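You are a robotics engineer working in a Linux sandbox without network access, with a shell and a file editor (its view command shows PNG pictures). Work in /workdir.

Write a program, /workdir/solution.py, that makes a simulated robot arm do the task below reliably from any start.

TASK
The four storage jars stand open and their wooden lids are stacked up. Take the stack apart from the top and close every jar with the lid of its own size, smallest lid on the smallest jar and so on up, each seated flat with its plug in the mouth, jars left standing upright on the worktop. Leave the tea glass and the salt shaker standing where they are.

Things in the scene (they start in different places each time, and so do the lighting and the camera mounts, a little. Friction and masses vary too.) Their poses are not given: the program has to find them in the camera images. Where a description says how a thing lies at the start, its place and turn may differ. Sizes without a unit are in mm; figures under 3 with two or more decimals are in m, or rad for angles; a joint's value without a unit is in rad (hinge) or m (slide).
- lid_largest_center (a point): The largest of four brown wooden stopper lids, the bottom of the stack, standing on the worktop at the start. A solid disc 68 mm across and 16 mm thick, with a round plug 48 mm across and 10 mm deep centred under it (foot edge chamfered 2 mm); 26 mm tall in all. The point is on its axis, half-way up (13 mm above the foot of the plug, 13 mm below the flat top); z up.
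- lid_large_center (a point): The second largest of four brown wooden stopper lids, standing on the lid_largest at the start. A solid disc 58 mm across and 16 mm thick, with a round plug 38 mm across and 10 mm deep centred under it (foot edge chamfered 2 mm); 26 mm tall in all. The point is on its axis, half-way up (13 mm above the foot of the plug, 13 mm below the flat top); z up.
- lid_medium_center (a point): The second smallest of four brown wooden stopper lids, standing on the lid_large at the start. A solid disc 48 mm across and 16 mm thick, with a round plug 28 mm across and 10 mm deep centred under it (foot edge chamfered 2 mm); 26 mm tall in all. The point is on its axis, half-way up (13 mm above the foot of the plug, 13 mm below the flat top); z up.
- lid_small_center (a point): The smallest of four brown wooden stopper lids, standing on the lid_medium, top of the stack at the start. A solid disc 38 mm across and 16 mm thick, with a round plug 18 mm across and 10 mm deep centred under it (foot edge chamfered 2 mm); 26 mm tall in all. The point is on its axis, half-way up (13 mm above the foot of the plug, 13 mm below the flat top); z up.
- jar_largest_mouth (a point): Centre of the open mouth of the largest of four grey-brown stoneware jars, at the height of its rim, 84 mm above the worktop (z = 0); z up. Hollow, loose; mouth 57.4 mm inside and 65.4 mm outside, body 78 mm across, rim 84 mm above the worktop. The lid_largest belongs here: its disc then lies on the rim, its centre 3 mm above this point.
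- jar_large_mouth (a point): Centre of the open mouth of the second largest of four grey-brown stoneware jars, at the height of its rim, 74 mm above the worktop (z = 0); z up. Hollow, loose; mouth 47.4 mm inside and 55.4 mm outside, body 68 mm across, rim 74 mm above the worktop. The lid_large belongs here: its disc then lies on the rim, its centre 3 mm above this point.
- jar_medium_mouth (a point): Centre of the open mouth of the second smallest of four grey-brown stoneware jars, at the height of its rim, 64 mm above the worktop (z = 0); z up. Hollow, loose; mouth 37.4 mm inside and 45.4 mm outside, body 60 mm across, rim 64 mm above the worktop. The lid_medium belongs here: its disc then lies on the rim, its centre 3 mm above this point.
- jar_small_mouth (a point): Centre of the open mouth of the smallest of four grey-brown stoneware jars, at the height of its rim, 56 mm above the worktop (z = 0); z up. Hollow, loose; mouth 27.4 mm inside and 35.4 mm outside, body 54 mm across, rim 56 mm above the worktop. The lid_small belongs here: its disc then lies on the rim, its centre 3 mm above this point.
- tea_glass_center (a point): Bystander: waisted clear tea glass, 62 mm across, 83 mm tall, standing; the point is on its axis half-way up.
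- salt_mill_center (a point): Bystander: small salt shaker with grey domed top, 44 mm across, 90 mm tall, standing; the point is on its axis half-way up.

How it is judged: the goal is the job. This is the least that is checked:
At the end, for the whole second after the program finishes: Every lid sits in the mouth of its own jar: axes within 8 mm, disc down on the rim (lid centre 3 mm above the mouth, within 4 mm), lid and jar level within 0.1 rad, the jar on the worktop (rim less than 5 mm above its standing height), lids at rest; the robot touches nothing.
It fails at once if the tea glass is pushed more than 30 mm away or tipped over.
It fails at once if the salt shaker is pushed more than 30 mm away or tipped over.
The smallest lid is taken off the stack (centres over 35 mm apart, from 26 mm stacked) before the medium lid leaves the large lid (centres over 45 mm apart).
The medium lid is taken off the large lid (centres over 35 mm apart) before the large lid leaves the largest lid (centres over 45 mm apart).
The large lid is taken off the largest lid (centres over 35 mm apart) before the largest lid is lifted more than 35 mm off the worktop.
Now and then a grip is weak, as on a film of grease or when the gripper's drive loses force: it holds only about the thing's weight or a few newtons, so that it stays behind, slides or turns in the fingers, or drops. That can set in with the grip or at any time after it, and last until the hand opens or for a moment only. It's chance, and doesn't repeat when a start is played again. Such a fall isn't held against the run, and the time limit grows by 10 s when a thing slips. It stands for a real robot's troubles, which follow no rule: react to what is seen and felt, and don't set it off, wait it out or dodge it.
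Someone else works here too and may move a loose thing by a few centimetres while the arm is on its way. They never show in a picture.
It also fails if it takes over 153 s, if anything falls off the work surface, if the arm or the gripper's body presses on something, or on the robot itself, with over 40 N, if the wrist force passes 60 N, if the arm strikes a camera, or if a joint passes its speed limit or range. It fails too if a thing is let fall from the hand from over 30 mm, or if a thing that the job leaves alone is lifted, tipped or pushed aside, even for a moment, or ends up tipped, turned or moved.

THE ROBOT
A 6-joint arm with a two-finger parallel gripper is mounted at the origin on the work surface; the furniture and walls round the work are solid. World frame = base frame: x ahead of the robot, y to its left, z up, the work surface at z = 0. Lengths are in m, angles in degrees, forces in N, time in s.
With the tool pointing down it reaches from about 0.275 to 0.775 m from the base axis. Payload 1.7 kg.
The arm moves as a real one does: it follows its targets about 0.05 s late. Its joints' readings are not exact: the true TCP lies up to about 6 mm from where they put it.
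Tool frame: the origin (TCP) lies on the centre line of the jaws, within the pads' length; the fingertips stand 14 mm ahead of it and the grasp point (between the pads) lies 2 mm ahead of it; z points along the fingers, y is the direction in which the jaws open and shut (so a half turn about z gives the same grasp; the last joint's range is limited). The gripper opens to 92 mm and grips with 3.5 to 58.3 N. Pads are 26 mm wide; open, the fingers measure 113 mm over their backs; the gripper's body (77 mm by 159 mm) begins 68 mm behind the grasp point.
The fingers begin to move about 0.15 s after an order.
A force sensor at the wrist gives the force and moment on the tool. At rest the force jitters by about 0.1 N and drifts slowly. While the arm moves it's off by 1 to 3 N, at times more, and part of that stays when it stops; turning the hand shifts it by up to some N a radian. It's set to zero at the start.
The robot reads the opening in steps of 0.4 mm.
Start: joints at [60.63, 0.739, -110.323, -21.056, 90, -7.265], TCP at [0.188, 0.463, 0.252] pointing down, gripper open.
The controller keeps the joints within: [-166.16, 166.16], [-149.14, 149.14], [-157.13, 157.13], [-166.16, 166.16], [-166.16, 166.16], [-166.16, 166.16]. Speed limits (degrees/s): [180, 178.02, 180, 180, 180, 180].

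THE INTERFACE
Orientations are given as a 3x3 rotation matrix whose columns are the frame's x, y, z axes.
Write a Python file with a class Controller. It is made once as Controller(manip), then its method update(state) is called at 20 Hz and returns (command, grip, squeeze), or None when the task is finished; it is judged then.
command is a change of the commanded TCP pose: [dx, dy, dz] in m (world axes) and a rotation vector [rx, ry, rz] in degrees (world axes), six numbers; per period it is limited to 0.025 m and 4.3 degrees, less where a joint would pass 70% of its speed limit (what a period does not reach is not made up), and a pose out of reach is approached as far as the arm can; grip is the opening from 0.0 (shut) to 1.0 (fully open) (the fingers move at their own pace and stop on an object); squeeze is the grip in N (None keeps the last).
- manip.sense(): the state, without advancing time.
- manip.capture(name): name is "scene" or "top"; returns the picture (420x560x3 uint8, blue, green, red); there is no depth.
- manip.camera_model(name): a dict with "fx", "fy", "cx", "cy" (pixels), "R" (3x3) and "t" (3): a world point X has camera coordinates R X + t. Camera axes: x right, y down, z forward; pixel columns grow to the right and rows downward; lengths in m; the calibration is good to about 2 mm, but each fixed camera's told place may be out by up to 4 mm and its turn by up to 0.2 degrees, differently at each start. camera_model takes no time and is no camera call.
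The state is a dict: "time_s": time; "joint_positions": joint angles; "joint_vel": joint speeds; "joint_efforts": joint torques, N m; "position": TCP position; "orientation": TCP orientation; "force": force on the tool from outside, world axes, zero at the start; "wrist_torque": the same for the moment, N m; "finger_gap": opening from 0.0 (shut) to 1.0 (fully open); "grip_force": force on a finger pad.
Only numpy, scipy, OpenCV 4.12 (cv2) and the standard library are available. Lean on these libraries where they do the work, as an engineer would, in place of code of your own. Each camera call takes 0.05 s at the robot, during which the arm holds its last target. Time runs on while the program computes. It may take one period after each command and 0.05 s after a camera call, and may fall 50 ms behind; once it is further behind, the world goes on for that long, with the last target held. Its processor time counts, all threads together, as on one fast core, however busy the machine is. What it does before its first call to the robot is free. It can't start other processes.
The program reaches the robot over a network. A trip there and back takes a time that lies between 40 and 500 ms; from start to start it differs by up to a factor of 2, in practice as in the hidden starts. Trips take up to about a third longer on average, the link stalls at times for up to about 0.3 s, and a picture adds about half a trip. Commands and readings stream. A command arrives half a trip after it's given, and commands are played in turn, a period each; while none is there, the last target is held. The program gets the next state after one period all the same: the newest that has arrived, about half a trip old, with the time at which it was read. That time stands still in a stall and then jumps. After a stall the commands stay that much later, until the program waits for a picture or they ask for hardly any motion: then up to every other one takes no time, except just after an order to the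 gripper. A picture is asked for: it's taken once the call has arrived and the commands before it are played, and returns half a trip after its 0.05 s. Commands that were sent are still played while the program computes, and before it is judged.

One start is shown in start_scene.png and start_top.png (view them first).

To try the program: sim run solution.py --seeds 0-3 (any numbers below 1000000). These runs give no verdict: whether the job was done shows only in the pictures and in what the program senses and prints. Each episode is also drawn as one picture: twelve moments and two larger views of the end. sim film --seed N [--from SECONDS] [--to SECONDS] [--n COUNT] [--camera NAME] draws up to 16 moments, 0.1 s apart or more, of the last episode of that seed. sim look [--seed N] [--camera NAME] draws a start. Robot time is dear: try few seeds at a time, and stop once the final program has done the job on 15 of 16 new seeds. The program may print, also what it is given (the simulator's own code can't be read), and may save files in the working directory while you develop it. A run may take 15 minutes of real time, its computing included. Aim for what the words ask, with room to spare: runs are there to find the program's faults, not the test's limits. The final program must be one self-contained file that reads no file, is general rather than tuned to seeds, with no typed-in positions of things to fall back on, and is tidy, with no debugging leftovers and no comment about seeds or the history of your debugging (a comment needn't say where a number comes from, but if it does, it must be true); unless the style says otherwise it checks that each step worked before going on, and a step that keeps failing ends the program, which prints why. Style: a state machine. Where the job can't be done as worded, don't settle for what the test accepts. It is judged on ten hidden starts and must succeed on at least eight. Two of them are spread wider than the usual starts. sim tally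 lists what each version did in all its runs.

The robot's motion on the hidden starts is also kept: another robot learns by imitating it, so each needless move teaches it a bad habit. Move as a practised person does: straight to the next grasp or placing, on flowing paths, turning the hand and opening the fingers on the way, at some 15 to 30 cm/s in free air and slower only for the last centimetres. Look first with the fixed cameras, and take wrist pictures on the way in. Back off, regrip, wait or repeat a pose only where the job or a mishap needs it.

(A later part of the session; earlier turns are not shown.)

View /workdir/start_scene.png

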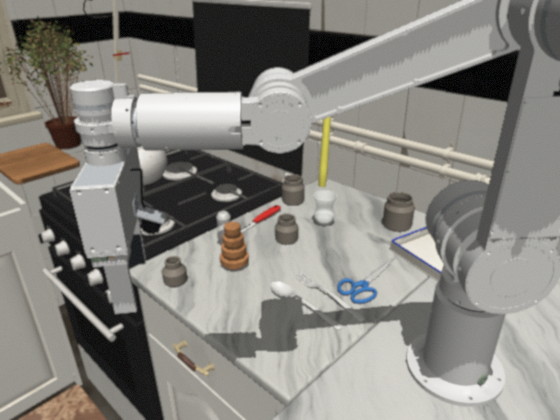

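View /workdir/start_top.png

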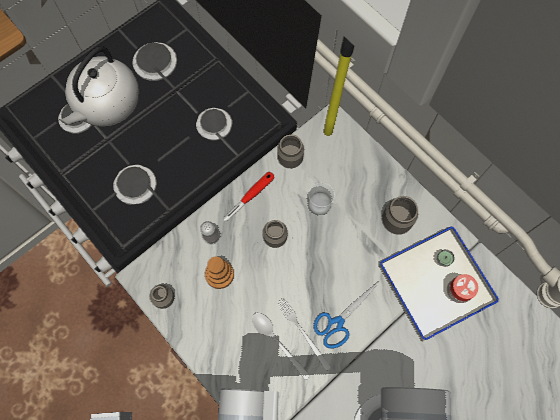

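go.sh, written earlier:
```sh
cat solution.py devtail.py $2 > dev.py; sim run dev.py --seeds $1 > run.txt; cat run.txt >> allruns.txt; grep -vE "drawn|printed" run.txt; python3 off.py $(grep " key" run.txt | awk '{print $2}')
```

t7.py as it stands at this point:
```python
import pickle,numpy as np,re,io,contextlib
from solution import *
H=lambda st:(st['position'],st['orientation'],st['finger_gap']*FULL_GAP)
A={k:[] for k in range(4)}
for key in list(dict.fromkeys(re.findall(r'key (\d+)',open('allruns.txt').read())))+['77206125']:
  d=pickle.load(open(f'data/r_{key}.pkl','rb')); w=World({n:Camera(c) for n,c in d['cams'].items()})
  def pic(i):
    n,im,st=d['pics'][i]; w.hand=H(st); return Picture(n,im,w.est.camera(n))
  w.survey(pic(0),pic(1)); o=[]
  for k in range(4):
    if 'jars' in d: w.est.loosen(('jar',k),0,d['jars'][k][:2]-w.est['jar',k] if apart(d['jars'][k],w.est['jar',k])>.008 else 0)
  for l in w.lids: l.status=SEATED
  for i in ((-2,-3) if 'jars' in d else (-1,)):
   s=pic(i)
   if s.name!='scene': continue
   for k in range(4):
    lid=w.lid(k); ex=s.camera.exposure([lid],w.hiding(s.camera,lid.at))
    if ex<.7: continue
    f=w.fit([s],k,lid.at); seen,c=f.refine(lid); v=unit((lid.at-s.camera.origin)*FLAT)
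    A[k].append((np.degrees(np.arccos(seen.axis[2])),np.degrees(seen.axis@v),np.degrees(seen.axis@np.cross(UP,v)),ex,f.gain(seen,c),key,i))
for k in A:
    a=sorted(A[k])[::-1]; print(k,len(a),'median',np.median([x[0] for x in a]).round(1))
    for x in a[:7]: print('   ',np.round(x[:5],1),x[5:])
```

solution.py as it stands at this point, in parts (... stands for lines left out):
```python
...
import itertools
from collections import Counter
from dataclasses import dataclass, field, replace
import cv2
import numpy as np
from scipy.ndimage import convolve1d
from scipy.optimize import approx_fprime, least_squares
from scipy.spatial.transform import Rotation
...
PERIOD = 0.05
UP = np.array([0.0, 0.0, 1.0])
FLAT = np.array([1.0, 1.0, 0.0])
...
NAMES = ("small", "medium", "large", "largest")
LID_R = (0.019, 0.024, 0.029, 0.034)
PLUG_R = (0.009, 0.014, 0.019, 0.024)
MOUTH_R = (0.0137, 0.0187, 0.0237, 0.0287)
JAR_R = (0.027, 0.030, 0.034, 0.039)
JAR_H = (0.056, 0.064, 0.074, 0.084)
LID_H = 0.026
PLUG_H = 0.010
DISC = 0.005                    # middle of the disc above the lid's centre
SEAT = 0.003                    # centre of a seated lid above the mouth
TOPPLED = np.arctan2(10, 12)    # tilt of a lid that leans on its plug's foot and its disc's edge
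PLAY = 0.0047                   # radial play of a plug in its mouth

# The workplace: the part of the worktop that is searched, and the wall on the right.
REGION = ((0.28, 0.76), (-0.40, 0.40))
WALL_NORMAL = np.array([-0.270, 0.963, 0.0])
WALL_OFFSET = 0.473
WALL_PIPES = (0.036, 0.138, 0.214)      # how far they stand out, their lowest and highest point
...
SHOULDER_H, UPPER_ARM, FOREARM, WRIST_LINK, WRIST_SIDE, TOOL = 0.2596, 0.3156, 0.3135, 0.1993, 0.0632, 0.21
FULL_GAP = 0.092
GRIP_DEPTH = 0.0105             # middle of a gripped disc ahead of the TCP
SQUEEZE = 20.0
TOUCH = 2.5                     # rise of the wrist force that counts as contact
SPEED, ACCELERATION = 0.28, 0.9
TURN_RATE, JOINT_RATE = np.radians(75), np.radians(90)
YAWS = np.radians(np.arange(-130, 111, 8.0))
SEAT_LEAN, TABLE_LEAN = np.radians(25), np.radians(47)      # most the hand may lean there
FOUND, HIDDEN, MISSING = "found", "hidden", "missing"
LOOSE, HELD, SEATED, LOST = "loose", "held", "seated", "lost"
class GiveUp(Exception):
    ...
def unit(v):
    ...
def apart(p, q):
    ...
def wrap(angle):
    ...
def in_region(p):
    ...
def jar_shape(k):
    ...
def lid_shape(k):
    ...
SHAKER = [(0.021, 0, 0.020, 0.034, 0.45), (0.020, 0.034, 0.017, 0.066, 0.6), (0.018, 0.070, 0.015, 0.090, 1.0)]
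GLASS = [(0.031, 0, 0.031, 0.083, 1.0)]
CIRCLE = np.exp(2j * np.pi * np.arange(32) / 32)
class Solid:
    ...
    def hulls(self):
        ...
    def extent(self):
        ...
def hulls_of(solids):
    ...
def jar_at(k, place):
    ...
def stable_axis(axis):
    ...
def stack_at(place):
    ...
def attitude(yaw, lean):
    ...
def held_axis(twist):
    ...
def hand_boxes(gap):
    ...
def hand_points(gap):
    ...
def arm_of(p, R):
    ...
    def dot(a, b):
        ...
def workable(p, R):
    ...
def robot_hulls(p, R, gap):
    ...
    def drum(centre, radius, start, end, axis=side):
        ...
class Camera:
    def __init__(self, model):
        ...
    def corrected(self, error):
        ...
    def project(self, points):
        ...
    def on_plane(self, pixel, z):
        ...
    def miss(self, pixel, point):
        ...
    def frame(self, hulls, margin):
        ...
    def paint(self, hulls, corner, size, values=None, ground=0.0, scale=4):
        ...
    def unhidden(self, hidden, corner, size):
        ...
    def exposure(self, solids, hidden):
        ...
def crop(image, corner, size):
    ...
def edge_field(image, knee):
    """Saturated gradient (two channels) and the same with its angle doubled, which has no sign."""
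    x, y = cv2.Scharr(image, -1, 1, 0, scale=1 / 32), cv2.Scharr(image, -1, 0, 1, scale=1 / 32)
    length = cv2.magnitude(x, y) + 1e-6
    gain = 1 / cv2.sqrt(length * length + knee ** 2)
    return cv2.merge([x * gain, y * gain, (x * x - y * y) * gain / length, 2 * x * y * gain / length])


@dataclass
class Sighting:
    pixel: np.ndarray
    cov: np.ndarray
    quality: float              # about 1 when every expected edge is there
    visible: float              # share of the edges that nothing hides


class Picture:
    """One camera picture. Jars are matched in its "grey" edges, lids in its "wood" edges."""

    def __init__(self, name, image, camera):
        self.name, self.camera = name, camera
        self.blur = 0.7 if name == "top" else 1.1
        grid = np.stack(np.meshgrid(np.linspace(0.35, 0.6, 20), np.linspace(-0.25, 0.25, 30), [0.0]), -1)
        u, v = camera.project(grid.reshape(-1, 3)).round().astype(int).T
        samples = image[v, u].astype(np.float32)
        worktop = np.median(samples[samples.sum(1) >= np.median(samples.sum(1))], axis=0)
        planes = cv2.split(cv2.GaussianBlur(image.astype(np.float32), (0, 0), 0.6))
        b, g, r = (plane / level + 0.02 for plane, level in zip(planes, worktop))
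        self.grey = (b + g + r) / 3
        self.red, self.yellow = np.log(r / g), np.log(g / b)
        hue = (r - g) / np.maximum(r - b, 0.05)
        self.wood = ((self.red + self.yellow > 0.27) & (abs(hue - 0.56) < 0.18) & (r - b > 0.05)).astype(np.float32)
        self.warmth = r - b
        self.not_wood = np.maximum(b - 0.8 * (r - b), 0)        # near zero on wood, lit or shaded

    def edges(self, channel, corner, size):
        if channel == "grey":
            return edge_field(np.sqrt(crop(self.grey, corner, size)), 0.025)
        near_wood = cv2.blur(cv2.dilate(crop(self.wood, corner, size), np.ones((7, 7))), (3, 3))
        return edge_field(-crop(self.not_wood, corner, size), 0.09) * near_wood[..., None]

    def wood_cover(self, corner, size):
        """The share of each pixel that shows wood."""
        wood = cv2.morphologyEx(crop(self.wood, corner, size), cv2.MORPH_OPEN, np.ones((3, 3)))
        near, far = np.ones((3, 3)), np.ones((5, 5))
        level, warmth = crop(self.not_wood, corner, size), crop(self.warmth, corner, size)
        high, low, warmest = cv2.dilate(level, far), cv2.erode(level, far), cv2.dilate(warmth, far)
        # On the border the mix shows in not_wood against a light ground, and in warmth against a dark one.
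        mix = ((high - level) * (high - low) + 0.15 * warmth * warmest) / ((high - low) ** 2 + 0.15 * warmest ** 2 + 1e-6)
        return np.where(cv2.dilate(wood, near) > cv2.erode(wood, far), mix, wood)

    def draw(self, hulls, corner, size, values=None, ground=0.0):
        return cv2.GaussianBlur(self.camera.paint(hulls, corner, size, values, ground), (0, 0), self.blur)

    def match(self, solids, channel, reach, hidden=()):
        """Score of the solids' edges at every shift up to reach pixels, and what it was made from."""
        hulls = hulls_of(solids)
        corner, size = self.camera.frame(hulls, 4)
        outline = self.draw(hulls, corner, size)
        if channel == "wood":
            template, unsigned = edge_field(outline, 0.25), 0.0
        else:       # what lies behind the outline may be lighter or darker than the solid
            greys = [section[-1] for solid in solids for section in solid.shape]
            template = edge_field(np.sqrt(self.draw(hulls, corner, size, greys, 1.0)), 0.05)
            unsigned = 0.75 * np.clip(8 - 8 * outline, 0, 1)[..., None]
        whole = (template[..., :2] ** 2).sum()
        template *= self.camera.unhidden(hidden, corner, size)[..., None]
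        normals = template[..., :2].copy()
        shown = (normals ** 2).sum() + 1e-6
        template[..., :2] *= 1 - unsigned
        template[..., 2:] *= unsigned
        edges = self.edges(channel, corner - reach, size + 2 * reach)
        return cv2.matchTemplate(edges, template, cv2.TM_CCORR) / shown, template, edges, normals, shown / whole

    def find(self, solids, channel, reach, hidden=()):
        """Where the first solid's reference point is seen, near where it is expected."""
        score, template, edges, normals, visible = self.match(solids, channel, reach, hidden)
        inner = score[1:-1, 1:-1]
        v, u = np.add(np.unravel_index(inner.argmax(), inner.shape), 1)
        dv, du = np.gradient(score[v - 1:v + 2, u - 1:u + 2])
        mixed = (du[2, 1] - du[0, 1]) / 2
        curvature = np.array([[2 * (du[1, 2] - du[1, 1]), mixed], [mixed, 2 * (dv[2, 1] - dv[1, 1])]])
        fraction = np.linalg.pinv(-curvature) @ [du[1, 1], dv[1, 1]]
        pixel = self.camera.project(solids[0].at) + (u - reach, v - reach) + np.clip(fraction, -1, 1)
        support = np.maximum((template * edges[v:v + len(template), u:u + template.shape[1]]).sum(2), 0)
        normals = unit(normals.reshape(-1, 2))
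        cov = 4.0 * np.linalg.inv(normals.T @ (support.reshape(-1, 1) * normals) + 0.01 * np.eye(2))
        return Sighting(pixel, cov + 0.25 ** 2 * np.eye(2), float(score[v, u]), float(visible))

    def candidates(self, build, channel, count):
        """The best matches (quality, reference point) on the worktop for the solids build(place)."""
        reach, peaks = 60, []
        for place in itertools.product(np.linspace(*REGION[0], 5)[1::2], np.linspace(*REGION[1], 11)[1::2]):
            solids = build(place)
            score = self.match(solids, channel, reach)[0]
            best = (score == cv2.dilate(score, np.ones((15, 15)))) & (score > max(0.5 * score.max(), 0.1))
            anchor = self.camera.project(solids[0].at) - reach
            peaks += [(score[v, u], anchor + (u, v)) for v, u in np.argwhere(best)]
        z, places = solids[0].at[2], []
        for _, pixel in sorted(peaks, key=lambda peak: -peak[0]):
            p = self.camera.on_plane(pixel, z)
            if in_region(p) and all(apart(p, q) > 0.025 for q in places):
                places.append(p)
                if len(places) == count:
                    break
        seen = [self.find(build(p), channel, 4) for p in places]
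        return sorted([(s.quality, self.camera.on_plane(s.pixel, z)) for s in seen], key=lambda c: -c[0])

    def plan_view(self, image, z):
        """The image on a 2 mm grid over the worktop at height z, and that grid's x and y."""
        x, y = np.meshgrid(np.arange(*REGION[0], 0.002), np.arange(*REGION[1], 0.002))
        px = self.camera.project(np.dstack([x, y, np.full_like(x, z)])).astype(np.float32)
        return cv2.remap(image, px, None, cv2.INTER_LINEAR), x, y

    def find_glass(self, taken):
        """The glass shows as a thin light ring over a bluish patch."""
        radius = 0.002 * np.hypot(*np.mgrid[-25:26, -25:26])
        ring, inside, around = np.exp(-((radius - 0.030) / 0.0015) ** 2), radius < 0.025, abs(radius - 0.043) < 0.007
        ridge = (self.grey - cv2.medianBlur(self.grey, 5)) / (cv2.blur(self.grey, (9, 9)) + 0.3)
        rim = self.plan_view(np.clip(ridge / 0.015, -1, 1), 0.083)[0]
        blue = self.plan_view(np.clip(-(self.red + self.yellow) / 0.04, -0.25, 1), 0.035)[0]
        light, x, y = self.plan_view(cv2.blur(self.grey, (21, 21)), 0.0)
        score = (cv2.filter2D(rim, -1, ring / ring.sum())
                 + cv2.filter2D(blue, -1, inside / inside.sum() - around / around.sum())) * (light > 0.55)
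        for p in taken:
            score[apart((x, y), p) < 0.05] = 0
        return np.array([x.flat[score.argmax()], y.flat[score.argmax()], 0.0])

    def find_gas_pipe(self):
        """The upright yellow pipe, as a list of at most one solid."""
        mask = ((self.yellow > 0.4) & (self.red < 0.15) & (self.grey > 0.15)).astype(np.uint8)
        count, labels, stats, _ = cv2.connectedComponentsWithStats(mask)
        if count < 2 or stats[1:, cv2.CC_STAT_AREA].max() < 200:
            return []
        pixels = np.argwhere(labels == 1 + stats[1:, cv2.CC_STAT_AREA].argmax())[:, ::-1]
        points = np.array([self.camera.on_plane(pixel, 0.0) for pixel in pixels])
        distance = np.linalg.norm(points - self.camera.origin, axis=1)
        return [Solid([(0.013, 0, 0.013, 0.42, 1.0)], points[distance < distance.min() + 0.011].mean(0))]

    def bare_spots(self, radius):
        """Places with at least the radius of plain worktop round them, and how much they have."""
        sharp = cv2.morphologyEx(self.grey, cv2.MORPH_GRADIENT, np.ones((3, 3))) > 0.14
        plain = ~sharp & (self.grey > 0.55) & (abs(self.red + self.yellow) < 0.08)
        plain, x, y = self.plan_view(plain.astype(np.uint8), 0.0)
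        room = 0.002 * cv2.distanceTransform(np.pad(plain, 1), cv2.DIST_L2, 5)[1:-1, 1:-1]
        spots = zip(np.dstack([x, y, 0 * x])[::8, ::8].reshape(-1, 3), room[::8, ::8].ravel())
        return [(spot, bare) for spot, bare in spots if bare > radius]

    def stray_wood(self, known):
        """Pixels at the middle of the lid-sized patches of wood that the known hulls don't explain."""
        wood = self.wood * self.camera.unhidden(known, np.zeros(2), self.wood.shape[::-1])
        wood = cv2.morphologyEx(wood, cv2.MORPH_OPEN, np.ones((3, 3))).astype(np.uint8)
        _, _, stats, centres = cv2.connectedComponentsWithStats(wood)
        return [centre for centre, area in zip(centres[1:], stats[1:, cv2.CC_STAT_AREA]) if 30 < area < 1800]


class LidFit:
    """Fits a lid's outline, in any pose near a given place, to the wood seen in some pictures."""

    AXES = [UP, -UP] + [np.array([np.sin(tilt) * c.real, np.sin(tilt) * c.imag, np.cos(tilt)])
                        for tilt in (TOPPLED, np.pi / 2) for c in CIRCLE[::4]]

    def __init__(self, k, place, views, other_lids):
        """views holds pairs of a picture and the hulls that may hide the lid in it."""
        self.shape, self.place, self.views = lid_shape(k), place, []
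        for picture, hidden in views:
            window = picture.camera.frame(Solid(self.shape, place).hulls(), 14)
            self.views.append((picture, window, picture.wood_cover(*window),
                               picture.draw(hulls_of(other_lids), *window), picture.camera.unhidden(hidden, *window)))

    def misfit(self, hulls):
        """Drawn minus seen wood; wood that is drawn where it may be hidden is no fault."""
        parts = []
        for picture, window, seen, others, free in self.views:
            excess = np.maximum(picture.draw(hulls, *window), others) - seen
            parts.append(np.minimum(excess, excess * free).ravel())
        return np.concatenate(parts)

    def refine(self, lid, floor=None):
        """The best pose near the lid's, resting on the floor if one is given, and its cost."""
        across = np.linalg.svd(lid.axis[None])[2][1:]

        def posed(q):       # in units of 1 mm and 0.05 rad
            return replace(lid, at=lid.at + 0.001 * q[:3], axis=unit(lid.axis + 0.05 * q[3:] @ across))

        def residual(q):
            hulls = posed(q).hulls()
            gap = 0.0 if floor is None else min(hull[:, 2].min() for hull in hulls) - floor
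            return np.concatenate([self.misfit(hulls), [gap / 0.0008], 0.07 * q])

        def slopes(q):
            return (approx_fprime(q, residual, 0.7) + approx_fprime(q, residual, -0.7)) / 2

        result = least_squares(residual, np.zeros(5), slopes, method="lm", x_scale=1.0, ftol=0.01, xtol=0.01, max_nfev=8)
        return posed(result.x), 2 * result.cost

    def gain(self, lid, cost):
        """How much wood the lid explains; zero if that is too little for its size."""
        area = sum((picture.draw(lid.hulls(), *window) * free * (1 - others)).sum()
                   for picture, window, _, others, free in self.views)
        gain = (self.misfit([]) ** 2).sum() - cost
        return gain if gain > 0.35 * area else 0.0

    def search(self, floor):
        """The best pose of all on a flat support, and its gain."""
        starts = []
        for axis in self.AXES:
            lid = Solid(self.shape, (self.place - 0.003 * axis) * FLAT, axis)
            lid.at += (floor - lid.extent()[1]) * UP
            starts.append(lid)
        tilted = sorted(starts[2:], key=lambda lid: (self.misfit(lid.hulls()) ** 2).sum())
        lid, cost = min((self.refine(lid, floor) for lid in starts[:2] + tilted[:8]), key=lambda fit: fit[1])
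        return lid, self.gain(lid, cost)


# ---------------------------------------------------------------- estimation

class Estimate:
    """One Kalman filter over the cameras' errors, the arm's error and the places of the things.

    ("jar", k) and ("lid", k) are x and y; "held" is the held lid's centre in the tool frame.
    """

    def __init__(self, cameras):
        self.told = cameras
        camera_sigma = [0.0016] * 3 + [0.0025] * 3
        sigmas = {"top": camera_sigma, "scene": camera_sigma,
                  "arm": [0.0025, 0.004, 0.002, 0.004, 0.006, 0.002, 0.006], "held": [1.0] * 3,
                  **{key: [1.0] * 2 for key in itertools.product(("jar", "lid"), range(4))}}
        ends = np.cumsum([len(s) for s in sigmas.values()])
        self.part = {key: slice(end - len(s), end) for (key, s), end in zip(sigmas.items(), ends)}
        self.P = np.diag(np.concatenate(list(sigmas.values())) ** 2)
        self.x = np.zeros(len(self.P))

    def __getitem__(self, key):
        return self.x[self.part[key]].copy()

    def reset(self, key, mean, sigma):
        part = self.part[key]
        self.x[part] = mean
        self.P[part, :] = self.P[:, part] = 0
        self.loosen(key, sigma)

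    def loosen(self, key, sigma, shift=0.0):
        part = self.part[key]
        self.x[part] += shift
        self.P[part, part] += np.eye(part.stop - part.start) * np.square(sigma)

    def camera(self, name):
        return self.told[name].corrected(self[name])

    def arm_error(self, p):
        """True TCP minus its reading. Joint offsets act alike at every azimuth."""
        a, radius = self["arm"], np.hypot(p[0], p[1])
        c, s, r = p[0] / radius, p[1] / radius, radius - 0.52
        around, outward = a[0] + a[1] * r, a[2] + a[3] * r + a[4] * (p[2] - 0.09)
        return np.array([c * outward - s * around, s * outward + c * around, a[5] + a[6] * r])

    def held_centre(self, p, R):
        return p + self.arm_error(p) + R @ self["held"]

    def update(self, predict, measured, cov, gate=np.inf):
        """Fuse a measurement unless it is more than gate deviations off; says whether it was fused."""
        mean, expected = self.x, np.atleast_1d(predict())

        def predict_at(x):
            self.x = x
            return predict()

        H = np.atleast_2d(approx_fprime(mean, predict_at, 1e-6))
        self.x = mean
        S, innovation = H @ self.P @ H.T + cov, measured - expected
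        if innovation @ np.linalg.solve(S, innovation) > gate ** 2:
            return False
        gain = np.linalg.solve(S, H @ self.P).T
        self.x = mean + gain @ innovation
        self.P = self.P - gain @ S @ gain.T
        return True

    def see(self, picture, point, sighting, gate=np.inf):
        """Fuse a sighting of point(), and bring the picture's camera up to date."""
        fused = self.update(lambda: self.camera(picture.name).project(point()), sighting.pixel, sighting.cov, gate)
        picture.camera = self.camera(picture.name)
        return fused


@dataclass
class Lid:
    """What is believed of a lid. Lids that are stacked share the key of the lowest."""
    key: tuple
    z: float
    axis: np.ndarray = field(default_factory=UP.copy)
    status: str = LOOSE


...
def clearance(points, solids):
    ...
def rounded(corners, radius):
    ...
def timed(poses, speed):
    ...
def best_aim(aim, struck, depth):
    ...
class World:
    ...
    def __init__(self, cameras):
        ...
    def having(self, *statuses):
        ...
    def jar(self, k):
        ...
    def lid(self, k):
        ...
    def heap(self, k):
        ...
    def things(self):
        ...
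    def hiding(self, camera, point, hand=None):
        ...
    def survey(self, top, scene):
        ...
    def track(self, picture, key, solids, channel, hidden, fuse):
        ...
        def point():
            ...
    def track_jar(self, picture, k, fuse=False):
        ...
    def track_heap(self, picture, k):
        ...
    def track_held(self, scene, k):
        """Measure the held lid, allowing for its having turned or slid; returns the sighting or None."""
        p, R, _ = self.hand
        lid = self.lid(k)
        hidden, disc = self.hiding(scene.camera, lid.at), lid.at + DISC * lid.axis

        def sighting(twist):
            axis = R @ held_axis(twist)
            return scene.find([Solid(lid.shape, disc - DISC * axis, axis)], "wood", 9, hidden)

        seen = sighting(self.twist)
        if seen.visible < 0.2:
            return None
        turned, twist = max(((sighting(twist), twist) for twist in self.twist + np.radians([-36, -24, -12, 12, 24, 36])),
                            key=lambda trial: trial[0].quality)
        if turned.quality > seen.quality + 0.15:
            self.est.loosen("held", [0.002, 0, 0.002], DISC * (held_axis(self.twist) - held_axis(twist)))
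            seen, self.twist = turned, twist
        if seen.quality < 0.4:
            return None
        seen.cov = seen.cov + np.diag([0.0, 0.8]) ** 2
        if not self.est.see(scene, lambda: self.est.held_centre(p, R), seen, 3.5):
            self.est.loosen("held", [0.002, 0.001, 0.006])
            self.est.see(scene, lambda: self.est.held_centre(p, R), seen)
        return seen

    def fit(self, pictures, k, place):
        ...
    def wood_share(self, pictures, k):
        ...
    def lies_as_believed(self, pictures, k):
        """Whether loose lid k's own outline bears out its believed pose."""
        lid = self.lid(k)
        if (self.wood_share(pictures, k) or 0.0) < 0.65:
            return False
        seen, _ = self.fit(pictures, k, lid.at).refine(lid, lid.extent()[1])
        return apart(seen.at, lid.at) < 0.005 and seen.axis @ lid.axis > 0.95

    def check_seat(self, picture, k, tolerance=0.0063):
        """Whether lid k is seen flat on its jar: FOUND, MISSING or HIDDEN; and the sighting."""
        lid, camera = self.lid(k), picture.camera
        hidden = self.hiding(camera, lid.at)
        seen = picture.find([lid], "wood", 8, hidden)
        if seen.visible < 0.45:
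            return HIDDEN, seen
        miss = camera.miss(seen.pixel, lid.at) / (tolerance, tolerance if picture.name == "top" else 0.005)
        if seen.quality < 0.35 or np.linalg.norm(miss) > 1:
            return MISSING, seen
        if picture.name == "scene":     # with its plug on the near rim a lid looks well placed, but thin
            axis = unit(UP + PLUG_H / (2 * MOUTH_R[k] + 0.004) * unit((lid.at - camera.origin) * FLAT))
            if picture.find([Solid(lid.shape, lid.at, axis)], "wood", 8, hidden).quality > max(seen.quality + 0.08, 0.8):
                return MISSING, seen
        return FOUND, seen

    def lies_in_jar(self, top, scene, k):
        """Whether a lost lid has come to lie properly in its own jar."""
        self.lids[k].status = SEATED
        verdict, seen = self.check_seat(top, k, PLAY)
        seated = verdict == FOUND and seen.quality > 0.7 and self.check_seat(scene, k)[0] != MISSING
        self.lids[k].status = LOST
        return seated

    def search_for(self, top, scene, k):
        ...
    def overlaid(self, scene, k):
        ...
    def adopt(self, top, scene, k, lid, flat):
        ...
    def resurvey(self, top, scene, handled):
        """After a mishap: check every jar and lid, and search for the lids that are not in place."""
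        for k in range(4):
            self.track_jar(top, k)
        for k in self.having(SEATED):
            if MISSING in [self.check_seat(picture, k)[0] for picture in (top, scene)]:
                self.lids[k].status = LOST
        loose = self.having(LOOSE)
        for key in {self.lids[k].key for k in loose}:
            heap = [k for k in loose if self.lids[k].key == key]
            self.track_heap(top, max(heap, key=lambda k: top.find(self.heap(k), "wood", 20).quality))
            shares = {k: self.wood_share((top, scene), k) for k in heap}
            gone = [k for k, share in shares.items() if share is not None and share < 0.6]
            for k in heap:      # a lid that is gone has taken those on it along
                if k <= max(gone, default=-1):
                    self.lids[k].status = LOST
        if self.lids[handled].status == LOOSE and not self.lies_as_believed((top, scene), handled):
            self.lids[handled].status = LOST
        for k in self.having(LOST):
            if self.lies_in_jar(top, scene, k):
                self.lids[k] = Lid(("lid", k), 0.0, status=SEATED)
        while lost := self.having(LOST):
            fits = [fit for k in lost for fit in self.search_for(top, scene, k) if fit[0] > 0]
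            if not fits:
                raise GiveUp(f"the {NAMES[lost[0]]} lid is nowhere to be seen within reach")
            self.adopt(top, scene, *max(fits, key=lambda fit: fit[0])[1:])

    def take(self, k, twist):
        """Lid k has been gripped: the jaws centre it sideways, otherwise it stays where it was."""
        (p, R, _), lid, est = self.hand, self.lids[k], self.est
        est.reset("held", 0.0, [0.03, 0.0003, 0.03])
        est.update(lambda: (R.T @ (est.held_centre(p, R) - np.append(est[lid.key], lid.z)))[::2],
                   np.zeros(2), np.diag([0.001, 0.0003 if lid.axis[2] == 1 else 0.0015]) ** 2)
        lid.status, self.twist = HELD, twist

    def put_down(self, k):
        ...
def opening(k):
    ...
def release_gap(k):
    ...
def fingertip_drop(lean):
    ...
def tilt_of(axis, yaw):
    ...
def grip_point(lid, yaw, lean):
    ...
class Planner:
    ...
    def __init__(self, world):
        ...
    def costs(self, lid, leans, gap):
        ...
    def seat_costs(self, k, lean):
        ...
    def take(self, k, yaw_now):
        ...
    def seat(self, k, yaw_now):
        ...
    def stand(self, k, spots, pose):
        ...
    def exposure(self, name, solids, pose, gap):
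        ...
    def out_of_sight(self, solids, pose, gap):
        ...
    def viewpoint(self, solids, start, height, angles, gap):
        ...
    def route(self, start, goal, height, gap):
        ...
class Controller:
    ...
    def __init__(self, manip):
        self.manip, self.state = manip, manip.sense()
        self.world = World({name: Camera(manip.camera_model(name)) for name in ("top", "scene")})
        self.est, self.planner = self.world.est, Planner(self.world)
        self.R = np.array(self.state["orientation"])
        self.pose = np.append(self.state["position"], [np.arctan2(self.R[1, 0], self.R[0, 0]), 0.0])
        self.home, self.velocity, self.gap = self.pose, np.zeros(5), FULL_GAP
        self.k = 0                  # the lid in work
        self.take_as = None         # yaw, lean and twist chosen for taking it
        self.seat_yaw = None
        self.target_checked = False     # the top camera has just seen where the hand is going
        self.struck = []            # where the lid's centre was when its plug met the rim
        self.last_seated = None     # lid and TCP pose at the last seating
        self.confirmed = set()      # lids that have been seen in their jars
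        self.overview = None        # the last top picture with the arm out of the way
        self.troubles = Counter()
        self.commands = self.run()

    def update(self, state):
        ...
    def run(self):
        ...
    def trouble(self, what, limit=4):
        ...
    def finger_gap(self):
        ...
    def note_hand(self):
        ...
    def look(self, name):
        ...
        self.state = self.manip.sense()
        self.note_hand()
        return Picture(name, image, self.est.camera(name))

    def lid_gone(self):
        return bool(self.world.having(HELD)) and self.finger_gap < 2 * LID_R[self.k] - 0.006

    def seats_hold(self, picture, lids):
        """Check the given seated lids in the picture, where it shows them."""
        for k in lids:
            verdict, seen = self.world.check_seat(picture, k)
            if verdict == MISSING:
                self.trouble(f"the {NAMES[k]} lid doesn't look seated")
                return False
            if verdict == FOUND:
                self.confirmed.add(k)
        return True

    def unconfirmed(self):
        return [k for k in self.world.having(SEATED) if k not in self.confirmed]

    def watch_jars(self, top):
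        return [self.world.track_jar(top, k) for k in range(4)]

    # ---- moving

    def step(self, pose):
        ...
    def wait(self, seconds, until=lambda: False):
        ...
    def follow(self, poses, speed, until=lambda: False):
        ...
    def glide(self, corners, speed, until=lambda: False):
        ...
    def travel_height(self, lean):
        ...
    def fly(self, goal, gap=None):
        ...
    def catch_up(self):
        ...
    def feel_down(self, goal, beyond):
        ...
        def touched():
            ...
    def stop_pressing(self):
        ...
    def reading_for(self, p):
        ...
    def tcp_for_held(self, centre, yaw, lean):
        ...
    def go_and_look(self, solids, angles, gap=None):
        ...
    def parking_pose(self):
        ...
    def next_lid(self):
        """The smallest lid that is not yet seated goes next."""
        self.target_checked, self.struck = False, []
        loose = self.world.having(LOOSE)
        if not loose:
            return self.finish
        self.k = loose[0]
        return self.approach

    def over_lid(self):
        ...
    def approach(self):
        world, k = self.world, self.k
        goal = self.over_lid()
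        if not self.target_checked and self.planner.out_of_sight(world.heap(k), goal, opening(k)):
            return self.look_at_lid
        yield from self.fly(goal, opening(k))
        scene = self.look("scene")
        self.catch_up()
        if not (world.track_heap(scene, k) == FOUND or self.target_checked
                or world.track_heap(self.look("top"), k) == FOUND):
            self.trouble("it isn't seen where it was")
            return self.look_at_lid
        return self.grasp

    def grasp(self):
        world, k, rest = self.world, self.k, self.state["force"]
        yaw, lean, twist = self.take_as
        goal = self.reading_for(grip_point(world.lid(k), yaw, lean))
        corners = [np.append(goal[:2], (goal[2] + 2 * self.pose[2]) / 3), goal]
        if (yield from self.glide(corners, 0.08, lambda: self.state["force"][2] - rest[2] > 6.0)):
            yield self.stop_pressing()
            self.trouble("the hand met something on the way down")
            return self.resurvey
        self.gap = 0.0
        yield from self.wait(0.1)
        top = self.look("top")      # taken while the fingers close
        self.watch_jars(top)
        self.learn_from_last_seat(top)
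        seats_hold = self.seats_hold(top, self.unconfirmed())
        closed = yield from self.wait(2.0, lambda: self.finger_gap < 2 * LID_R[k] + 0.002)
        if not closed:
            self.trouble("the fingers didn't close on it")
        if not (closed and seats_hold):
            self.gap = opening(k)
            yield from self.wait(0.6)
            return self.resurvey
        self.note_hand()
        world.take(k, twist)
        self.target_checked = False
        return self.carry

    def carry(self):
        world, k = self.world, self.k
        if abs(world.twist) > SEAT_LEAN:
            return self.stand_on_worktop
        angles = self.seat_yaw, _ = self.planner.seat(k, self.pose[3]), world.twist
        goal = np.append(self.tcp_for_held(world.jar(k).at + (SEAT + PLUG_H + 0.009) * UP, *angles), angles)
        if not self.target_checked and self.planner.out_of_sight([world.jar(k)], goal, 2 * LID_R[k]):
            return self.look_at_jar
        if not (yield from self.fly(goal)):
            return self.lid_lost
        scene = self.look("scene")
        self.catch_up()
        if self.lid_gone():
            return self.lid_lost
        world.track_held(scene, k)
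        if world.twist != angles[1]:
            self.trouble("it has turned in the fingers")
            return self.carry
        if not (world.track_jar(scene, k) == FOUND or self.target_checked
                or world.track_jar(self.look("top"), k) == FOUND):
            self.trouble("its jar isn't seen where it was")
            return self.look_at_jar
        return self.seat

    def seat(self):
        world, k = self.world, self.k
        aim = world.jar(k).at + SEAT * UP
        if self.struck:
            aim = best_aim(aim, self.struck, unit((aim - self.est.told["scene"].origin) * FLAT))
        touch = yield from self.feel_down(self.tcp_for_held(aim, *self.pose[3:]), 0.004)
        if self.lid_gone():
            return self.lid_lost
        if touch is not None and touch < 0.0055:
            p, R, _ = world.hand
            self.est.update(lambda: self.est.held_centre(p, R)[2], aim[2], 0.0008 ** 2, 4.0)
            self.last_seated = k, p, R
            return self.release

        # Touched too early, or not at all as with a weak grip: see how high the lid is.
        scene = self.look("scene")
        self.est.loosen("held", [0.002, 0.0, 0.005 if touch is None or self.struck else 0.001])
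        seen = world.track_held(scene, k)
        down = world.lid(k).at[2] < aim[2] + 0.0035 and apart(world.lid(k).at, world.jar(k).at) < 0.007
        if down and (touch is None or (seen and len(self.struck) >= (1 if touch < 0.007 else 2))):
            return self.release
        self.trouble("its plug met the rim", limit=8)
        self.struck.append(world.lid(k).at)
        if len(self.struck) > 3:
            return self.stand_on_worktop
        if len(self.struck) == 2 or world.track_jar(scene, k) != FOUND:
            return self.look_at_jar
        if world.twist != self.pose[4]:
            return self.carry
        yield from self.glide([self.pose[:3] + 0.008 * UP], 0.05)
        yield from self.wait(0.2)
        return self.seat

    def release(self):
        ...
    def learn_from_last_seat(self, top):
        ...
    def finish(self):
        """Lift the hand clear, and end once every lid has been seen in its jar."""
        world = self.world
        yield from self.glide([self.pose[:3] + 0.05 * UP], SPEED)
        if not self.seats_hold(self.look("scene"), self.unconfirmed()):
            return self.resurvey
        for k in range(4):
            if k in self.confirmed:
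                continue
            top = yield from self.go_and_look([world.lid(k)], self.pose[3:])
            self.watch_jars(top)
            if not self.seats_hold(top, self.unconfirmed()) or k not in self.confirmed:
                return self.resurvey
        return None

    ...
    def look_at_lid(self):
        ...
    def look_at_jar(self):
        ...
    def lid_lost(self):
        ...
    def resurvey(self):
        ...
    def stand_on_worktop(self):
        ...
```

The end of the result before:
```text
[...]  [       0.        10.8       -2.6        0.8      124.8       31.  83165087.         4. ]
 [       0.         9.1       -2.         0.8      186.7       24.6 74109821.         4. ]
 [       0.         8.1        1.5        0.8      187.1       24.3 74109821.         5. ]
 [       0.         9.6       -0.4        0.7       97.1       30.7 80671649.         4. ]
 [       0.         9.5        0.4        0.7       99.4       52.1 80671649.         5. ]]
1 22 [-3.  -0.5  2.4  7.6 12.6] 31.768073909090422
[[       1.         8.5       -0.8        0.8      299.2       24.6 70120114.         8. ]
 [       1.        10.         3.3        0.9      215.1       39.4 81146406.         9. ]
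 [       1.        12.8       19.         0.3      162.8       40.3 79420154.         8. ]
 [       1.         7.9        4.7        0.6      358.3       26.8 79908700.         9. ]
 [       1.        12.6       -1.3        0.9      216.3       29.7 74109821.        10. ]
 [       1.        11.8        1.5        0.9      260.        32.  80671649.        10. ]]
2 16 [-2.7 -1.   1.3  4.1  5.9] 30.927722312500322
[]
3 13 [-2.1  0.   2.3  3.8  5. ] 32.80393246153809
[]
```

```bash
cd /workdir; python3 - <<'E'
exec(open('ed.py').read())
rep("PLAY = 0.0047 ","TILT_SEEN = np.radians([16, 13, 11.5, 9])   # smaller tilts of a lid are lost in the noise of its outline\nPLAY = 0.0047 ")
rep("    status: str = LOOSE\n","    status: str = LOOSE\n    felt: bool = False          # it was felt to come down on the rim at the right height\n")
between("        lid = self.lid(k)\n        hidden, disc =","        if seen.quality < 0.4:",'''        lid = self.lid(k)
        hidden = self.hiding(scene.camera, lid.at)
        if scene.camera.exposure([lid], hidden) > 0.6:
            fit = self.fit([scene], k, lid.at)
            fitted, cost = fit.refine(lid)
            x, _, z = R.T @ fitted.axis
            twist = np.arctan2(x, -z)
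            if fit.gain(fitted, cost) and abs(twist - self.twist) > 1.6 * TILT_SEEN[k] - 0.1:
                self.est.loosen("held", [0.002, 0, 0.002], DISC * (held_axis(self.twist) - held_axis(twist)))
                self.twist = twist
        seen = scene.find([self.lid(k)], "wood", 9, hidden)
''')
rep("        if seen.quality < 0.4:\n            return None","        if seen.visible < 0.2 or seen.quality < 0.4:\n            return None")
between('''        if picture.name == "scene":     # with''',"    def lies_in_jar",'''        if picture.name == "scene" and not self.lids[k].felt and self.looks_cocked(picture, k, seen):
            return MISSING, seen
        return FOUND, seen

    def looks_cocked(self, scene, k, seen):
        """Whether lid k, seen in about the right place, rests tilted with its plug on the rim."""
        lid, camera = self.lid(k), scene.camera
        hidden = self.hiding(camera, lid.at)
        away = unit(UP + PLUG_H / (2 * MOUTH_R[k] + 0.004) * unit((lid.at - camera.origin) * FLAT))
        if scene.find([replace(lid, axis=away)], "wood", 8, hidden).quality > max(seen.quality + 0.07, 0.8):
            return True
        return (camera.exposure([lid], hidden) > 0.7
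                and self.fit([scene], k, lid.at).refine(lid)[0].axis[2] < np.cos(TILT_SEEN[k]))

''')
rep("        self.lids[k].status = SEATED\n        verdict,","        self.lids[k] = Lid((\"lid\", k), 0.0, status=SEATED)\n        verdict,")
rep('''        self.lids[k].status = LOST
        return seated
''','''        return seated
''')
rep('''    def lies_in_jar(self, top, scene, k):
        """Whether a lost lid has come to lie properly in its own jar."""''','''    def try_in_jar(self, top, scene, k):
        """Count a lost lid as seated if it has come to lie properly in its own jar."""''')
rep('''        seated = verdict == FOUND and seen.quality > 0.7 and self.check_seat(scene, k)[0] != MISSING
        return seated
''','''        if verdict != FOUND or seen.quality < 0.7 or self.check_seat(scene, k)[0] == MISSING:
            self.lids[k].status = LOST
''')
rep('''            if self.lies_in_jar(top, scene, k):
                self.lids[k] = Lid(("lid", k), 0.0, status=SEATED)
''','''            self.try_in_jar(top, scene, k)
''')
rep("lid.status, self.twist = HELD, twist","lid.status, lid.felt, self.twist = HELD, False, twist")
rep('''            self.last_seated = k, p, R
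''','''            self.last_seated = k, p, R
            world.lids[k].felt = not self.strikes and touch < 0.003
''')
rep("[0.002, 0.0, 0.005 if touch is None or self.struck else 0.001]","[0.002, 0.001, 0.005 if touch is None else 0.0015]")
rep("len(self.struck) >= (1 if","self.strikes >= (1 if")
rep('''        if len(self.struck) > 3:''','''        self.strikes += 1
        if self.strikes > 3:''')
rep("if len(self.struck) == 2 or","if self.strikes == 2 or")
rep("self.target_checked, self.struck = False, []","self.target_checked, self.strikes, self.struck = False, 0, []")
rep("        self.struck = []            # where the lid's centre was when its plug met the rim","        self.strikes = 0            # how often, in this grip, the plug has met the rim\n        self.struck = []            # where the lid's centre was then")
rep('''        scene = self.look("scene")
        self.catch_up()
        if not (world.track_heap''','''        scene = self.look("scene")
        self.catch_up()
        if not self.seats_hold(scene, self.unconfirmed()):
            return self.resurvey
        if not (world.track_heap''')
rep('''            if verdict == FOUND:
                self.confirmed.add(k)''','''            if verdict == FOUND and (picture.name == "scene" or self.world.lids[k].felt):
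                self.confirmed.add(k)''')
rep('''            verdict, seen = self.world.check_seat(picture, k)
            if verdict == MISSING:''','''            verdict, _ = self.world.check_seat(picture, k)
            if verdict == MISSING:''')
rep('''            if not self.seats_hold(top, self.unconfirmed()) or k not in self.confirmed:
                return self.resurvey
''','''            if not all(self.seats_hold(picture, self.unconfirmed()) for picture in (top, self.look("scene"))):
                return self.resurvey
            if k not in self.confirmed and world.check_seat(top, k)[0] != FOUND:
                return self.resurvey
''')
rep('''    def seats_hold(self, picture, lids):
        """Check the given seated lids in the picture, where it shows them."""
        for k in lids:
''','''    def seats_hold(self, picture):
        """Check the lids not yet confirmed. Only the scene camera can confirm one whose seating wasn't felt."""
        for k in set(self.world.having(SEATED)) - self.confirmed:
''')
between("    def unconfirmed(self)","    def watch_jars","")
s=s.replace(", self.unconfirmed())",")")
save()
E
cat > t7.py <<'E'
import pickle,numpy as np,re,io,contextlib
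from solution import *
H=lambda st:(st['position'],st['orientation'],st['finger_gap']*FULL_GAP)
n=0
for key in list(dict.fromkeys(re.findall(r'key (\d+)',open('allruns.txt').read())))+['77206125']:
  d=pickle.load(open(f'data/r_{key}.pkl','rb')); w=World({n:Camera(c) for n,c in d['cams'].items()})
  def pic(i):
    n,im,st=d['pics'][i]; w.hand=H(st); return Picture(n,im,w.est.camera(n))
  w.survey(pic(0),pic(1)); o=[]
  for k in range(4):
    if 'jars' in d: w.est.loosen(('jar',k),0,d['jars'][k][:2]-w.est['jar',k] if apart(d['jars'][k],w.est['jar',k])>.005 else 0)
  for l in w.lids: l.status=SEATED
  for i in ((-1,-2,-3) if 'jars' in d else (-1,)):
   s=pic(i)
   for k in range(4):
    v,seen=w.check_seat(s,k); n+=1
    if v==MISSING: print(key,i,s.name,k,round(seen.quality,2),(s.camera.miss(seen.pixel,w.lid(k).at)*1000).round(1))
print(n)
E
python3 t7.py; bash go.sh 28-29 bias.py | grep -v "take . \[.*  0\.   0\.\]"
```

```text
83287777 -1 top 1 1.14 [4.3 4.9]
73474313 -1 top 3 1.1 [-2.7  6.1]
77823777 -1 top 3 1.06 [-6.4 -5.8]
77823777 -2 scene 3 1.01 [-8.6 -2.5]
77823777 -3 scene 3 0.99 [-8.3 -1.7]
80671649 -2 scene 2 0.84 [ 3.  -4.9]
80671649 -3 scene 2 0.85 [ 2.8 -4.9]
80179068 -1 top 3 0.0 [-16.3 -16.3]
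80179068 -2 scene 2 0.9 [1.3 2.6]
80179068 -2 scene 3 0.0 [-17.9 -17.9]
80179068 -3 scene 2 0.88 [1.2 2.5]
80179068 -3 scene 3 0.87 [  0.7 -10.5]
77206125 -1 scene 3 0.95 [-0.   2.2]
280
seed 28: ran (34.56 s, 0.55 s of it while the program computed)
  peaks (forces smoothed over 0.04 s; joint_speed as a share of its limit): {'wrist_N': 16.45, 'joint_speed': 0.27}
          BIAS 0 [4.1 6.6 0. ]
          touch 0 t=7.4 8.7
    7.6 s, small lid: its plug met the rim
          touch 0 t=9.4 -0.5
          BIAS 1 [-6.6  4.1  0. ]
          touch 1 t=15.2 8.5
    15.3 s, medium lid: its plug met the rim
          touch 1 t=17.1 -0.4
          BIAS 2 [-4.1 -6.6  0. ]
          LET GO
          BIAS 3 [ 6.6 -4.1  0. ]
          touch 3 t=28.6 -0.4
          track top ('jar', 3) missing
    All four jars are closed.
    end at 29.7
    key 80671649 slow [0.8, 0.1]
seed 29: ran (37.03 s, 0.53 s of it while the program computed)
  peaks (forces smoothed over 0.04 s; joint_speed as a share of its limit): {'wrist_N': 15.73, 'joint_speed': 0.32}
          BIAS 0 [ 6.6 -4.1  0. ]
          touch 0 t=6.6 8.5
    6.8 s, small lid: its plug met the rim
          touch 0 t=8.5 0.5
          BIAS 1 [4.1 6.6 0. ]
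          touch 1 t=14.3 8.8
    14.4 s, medium lid: its plug met the rim
          touch 1 t=16.0 3.6
          BIAS 2 [-6.6  4.1  0. ]
          LET GO
          BIAS 3 [-4.1 -6.6  0. ]
          touch 3 t=29.2 8.7
    29.3 s, largest lid: its plug met the rim
          touch 3 t=31.0 2.6
          track top ('jar', 3) missing
    All four jars are closed.
    end at 32.0
    key 80179068 slow [0.78, 0.14]
2 run
80671649 depth,left: (-3.1,+1.9)q1.1 (-1.3,+0.2)q1.2 (-0.7,-2.5)q1.1 (+7.9,-0.0)q1.0
80179068 depth,left: (+2.1,+2.2)q1.2 (+0.3,+1.2)q1.2 (-4.2,-1.0)q1.1 (+7.1,-2.7)q1.1
```

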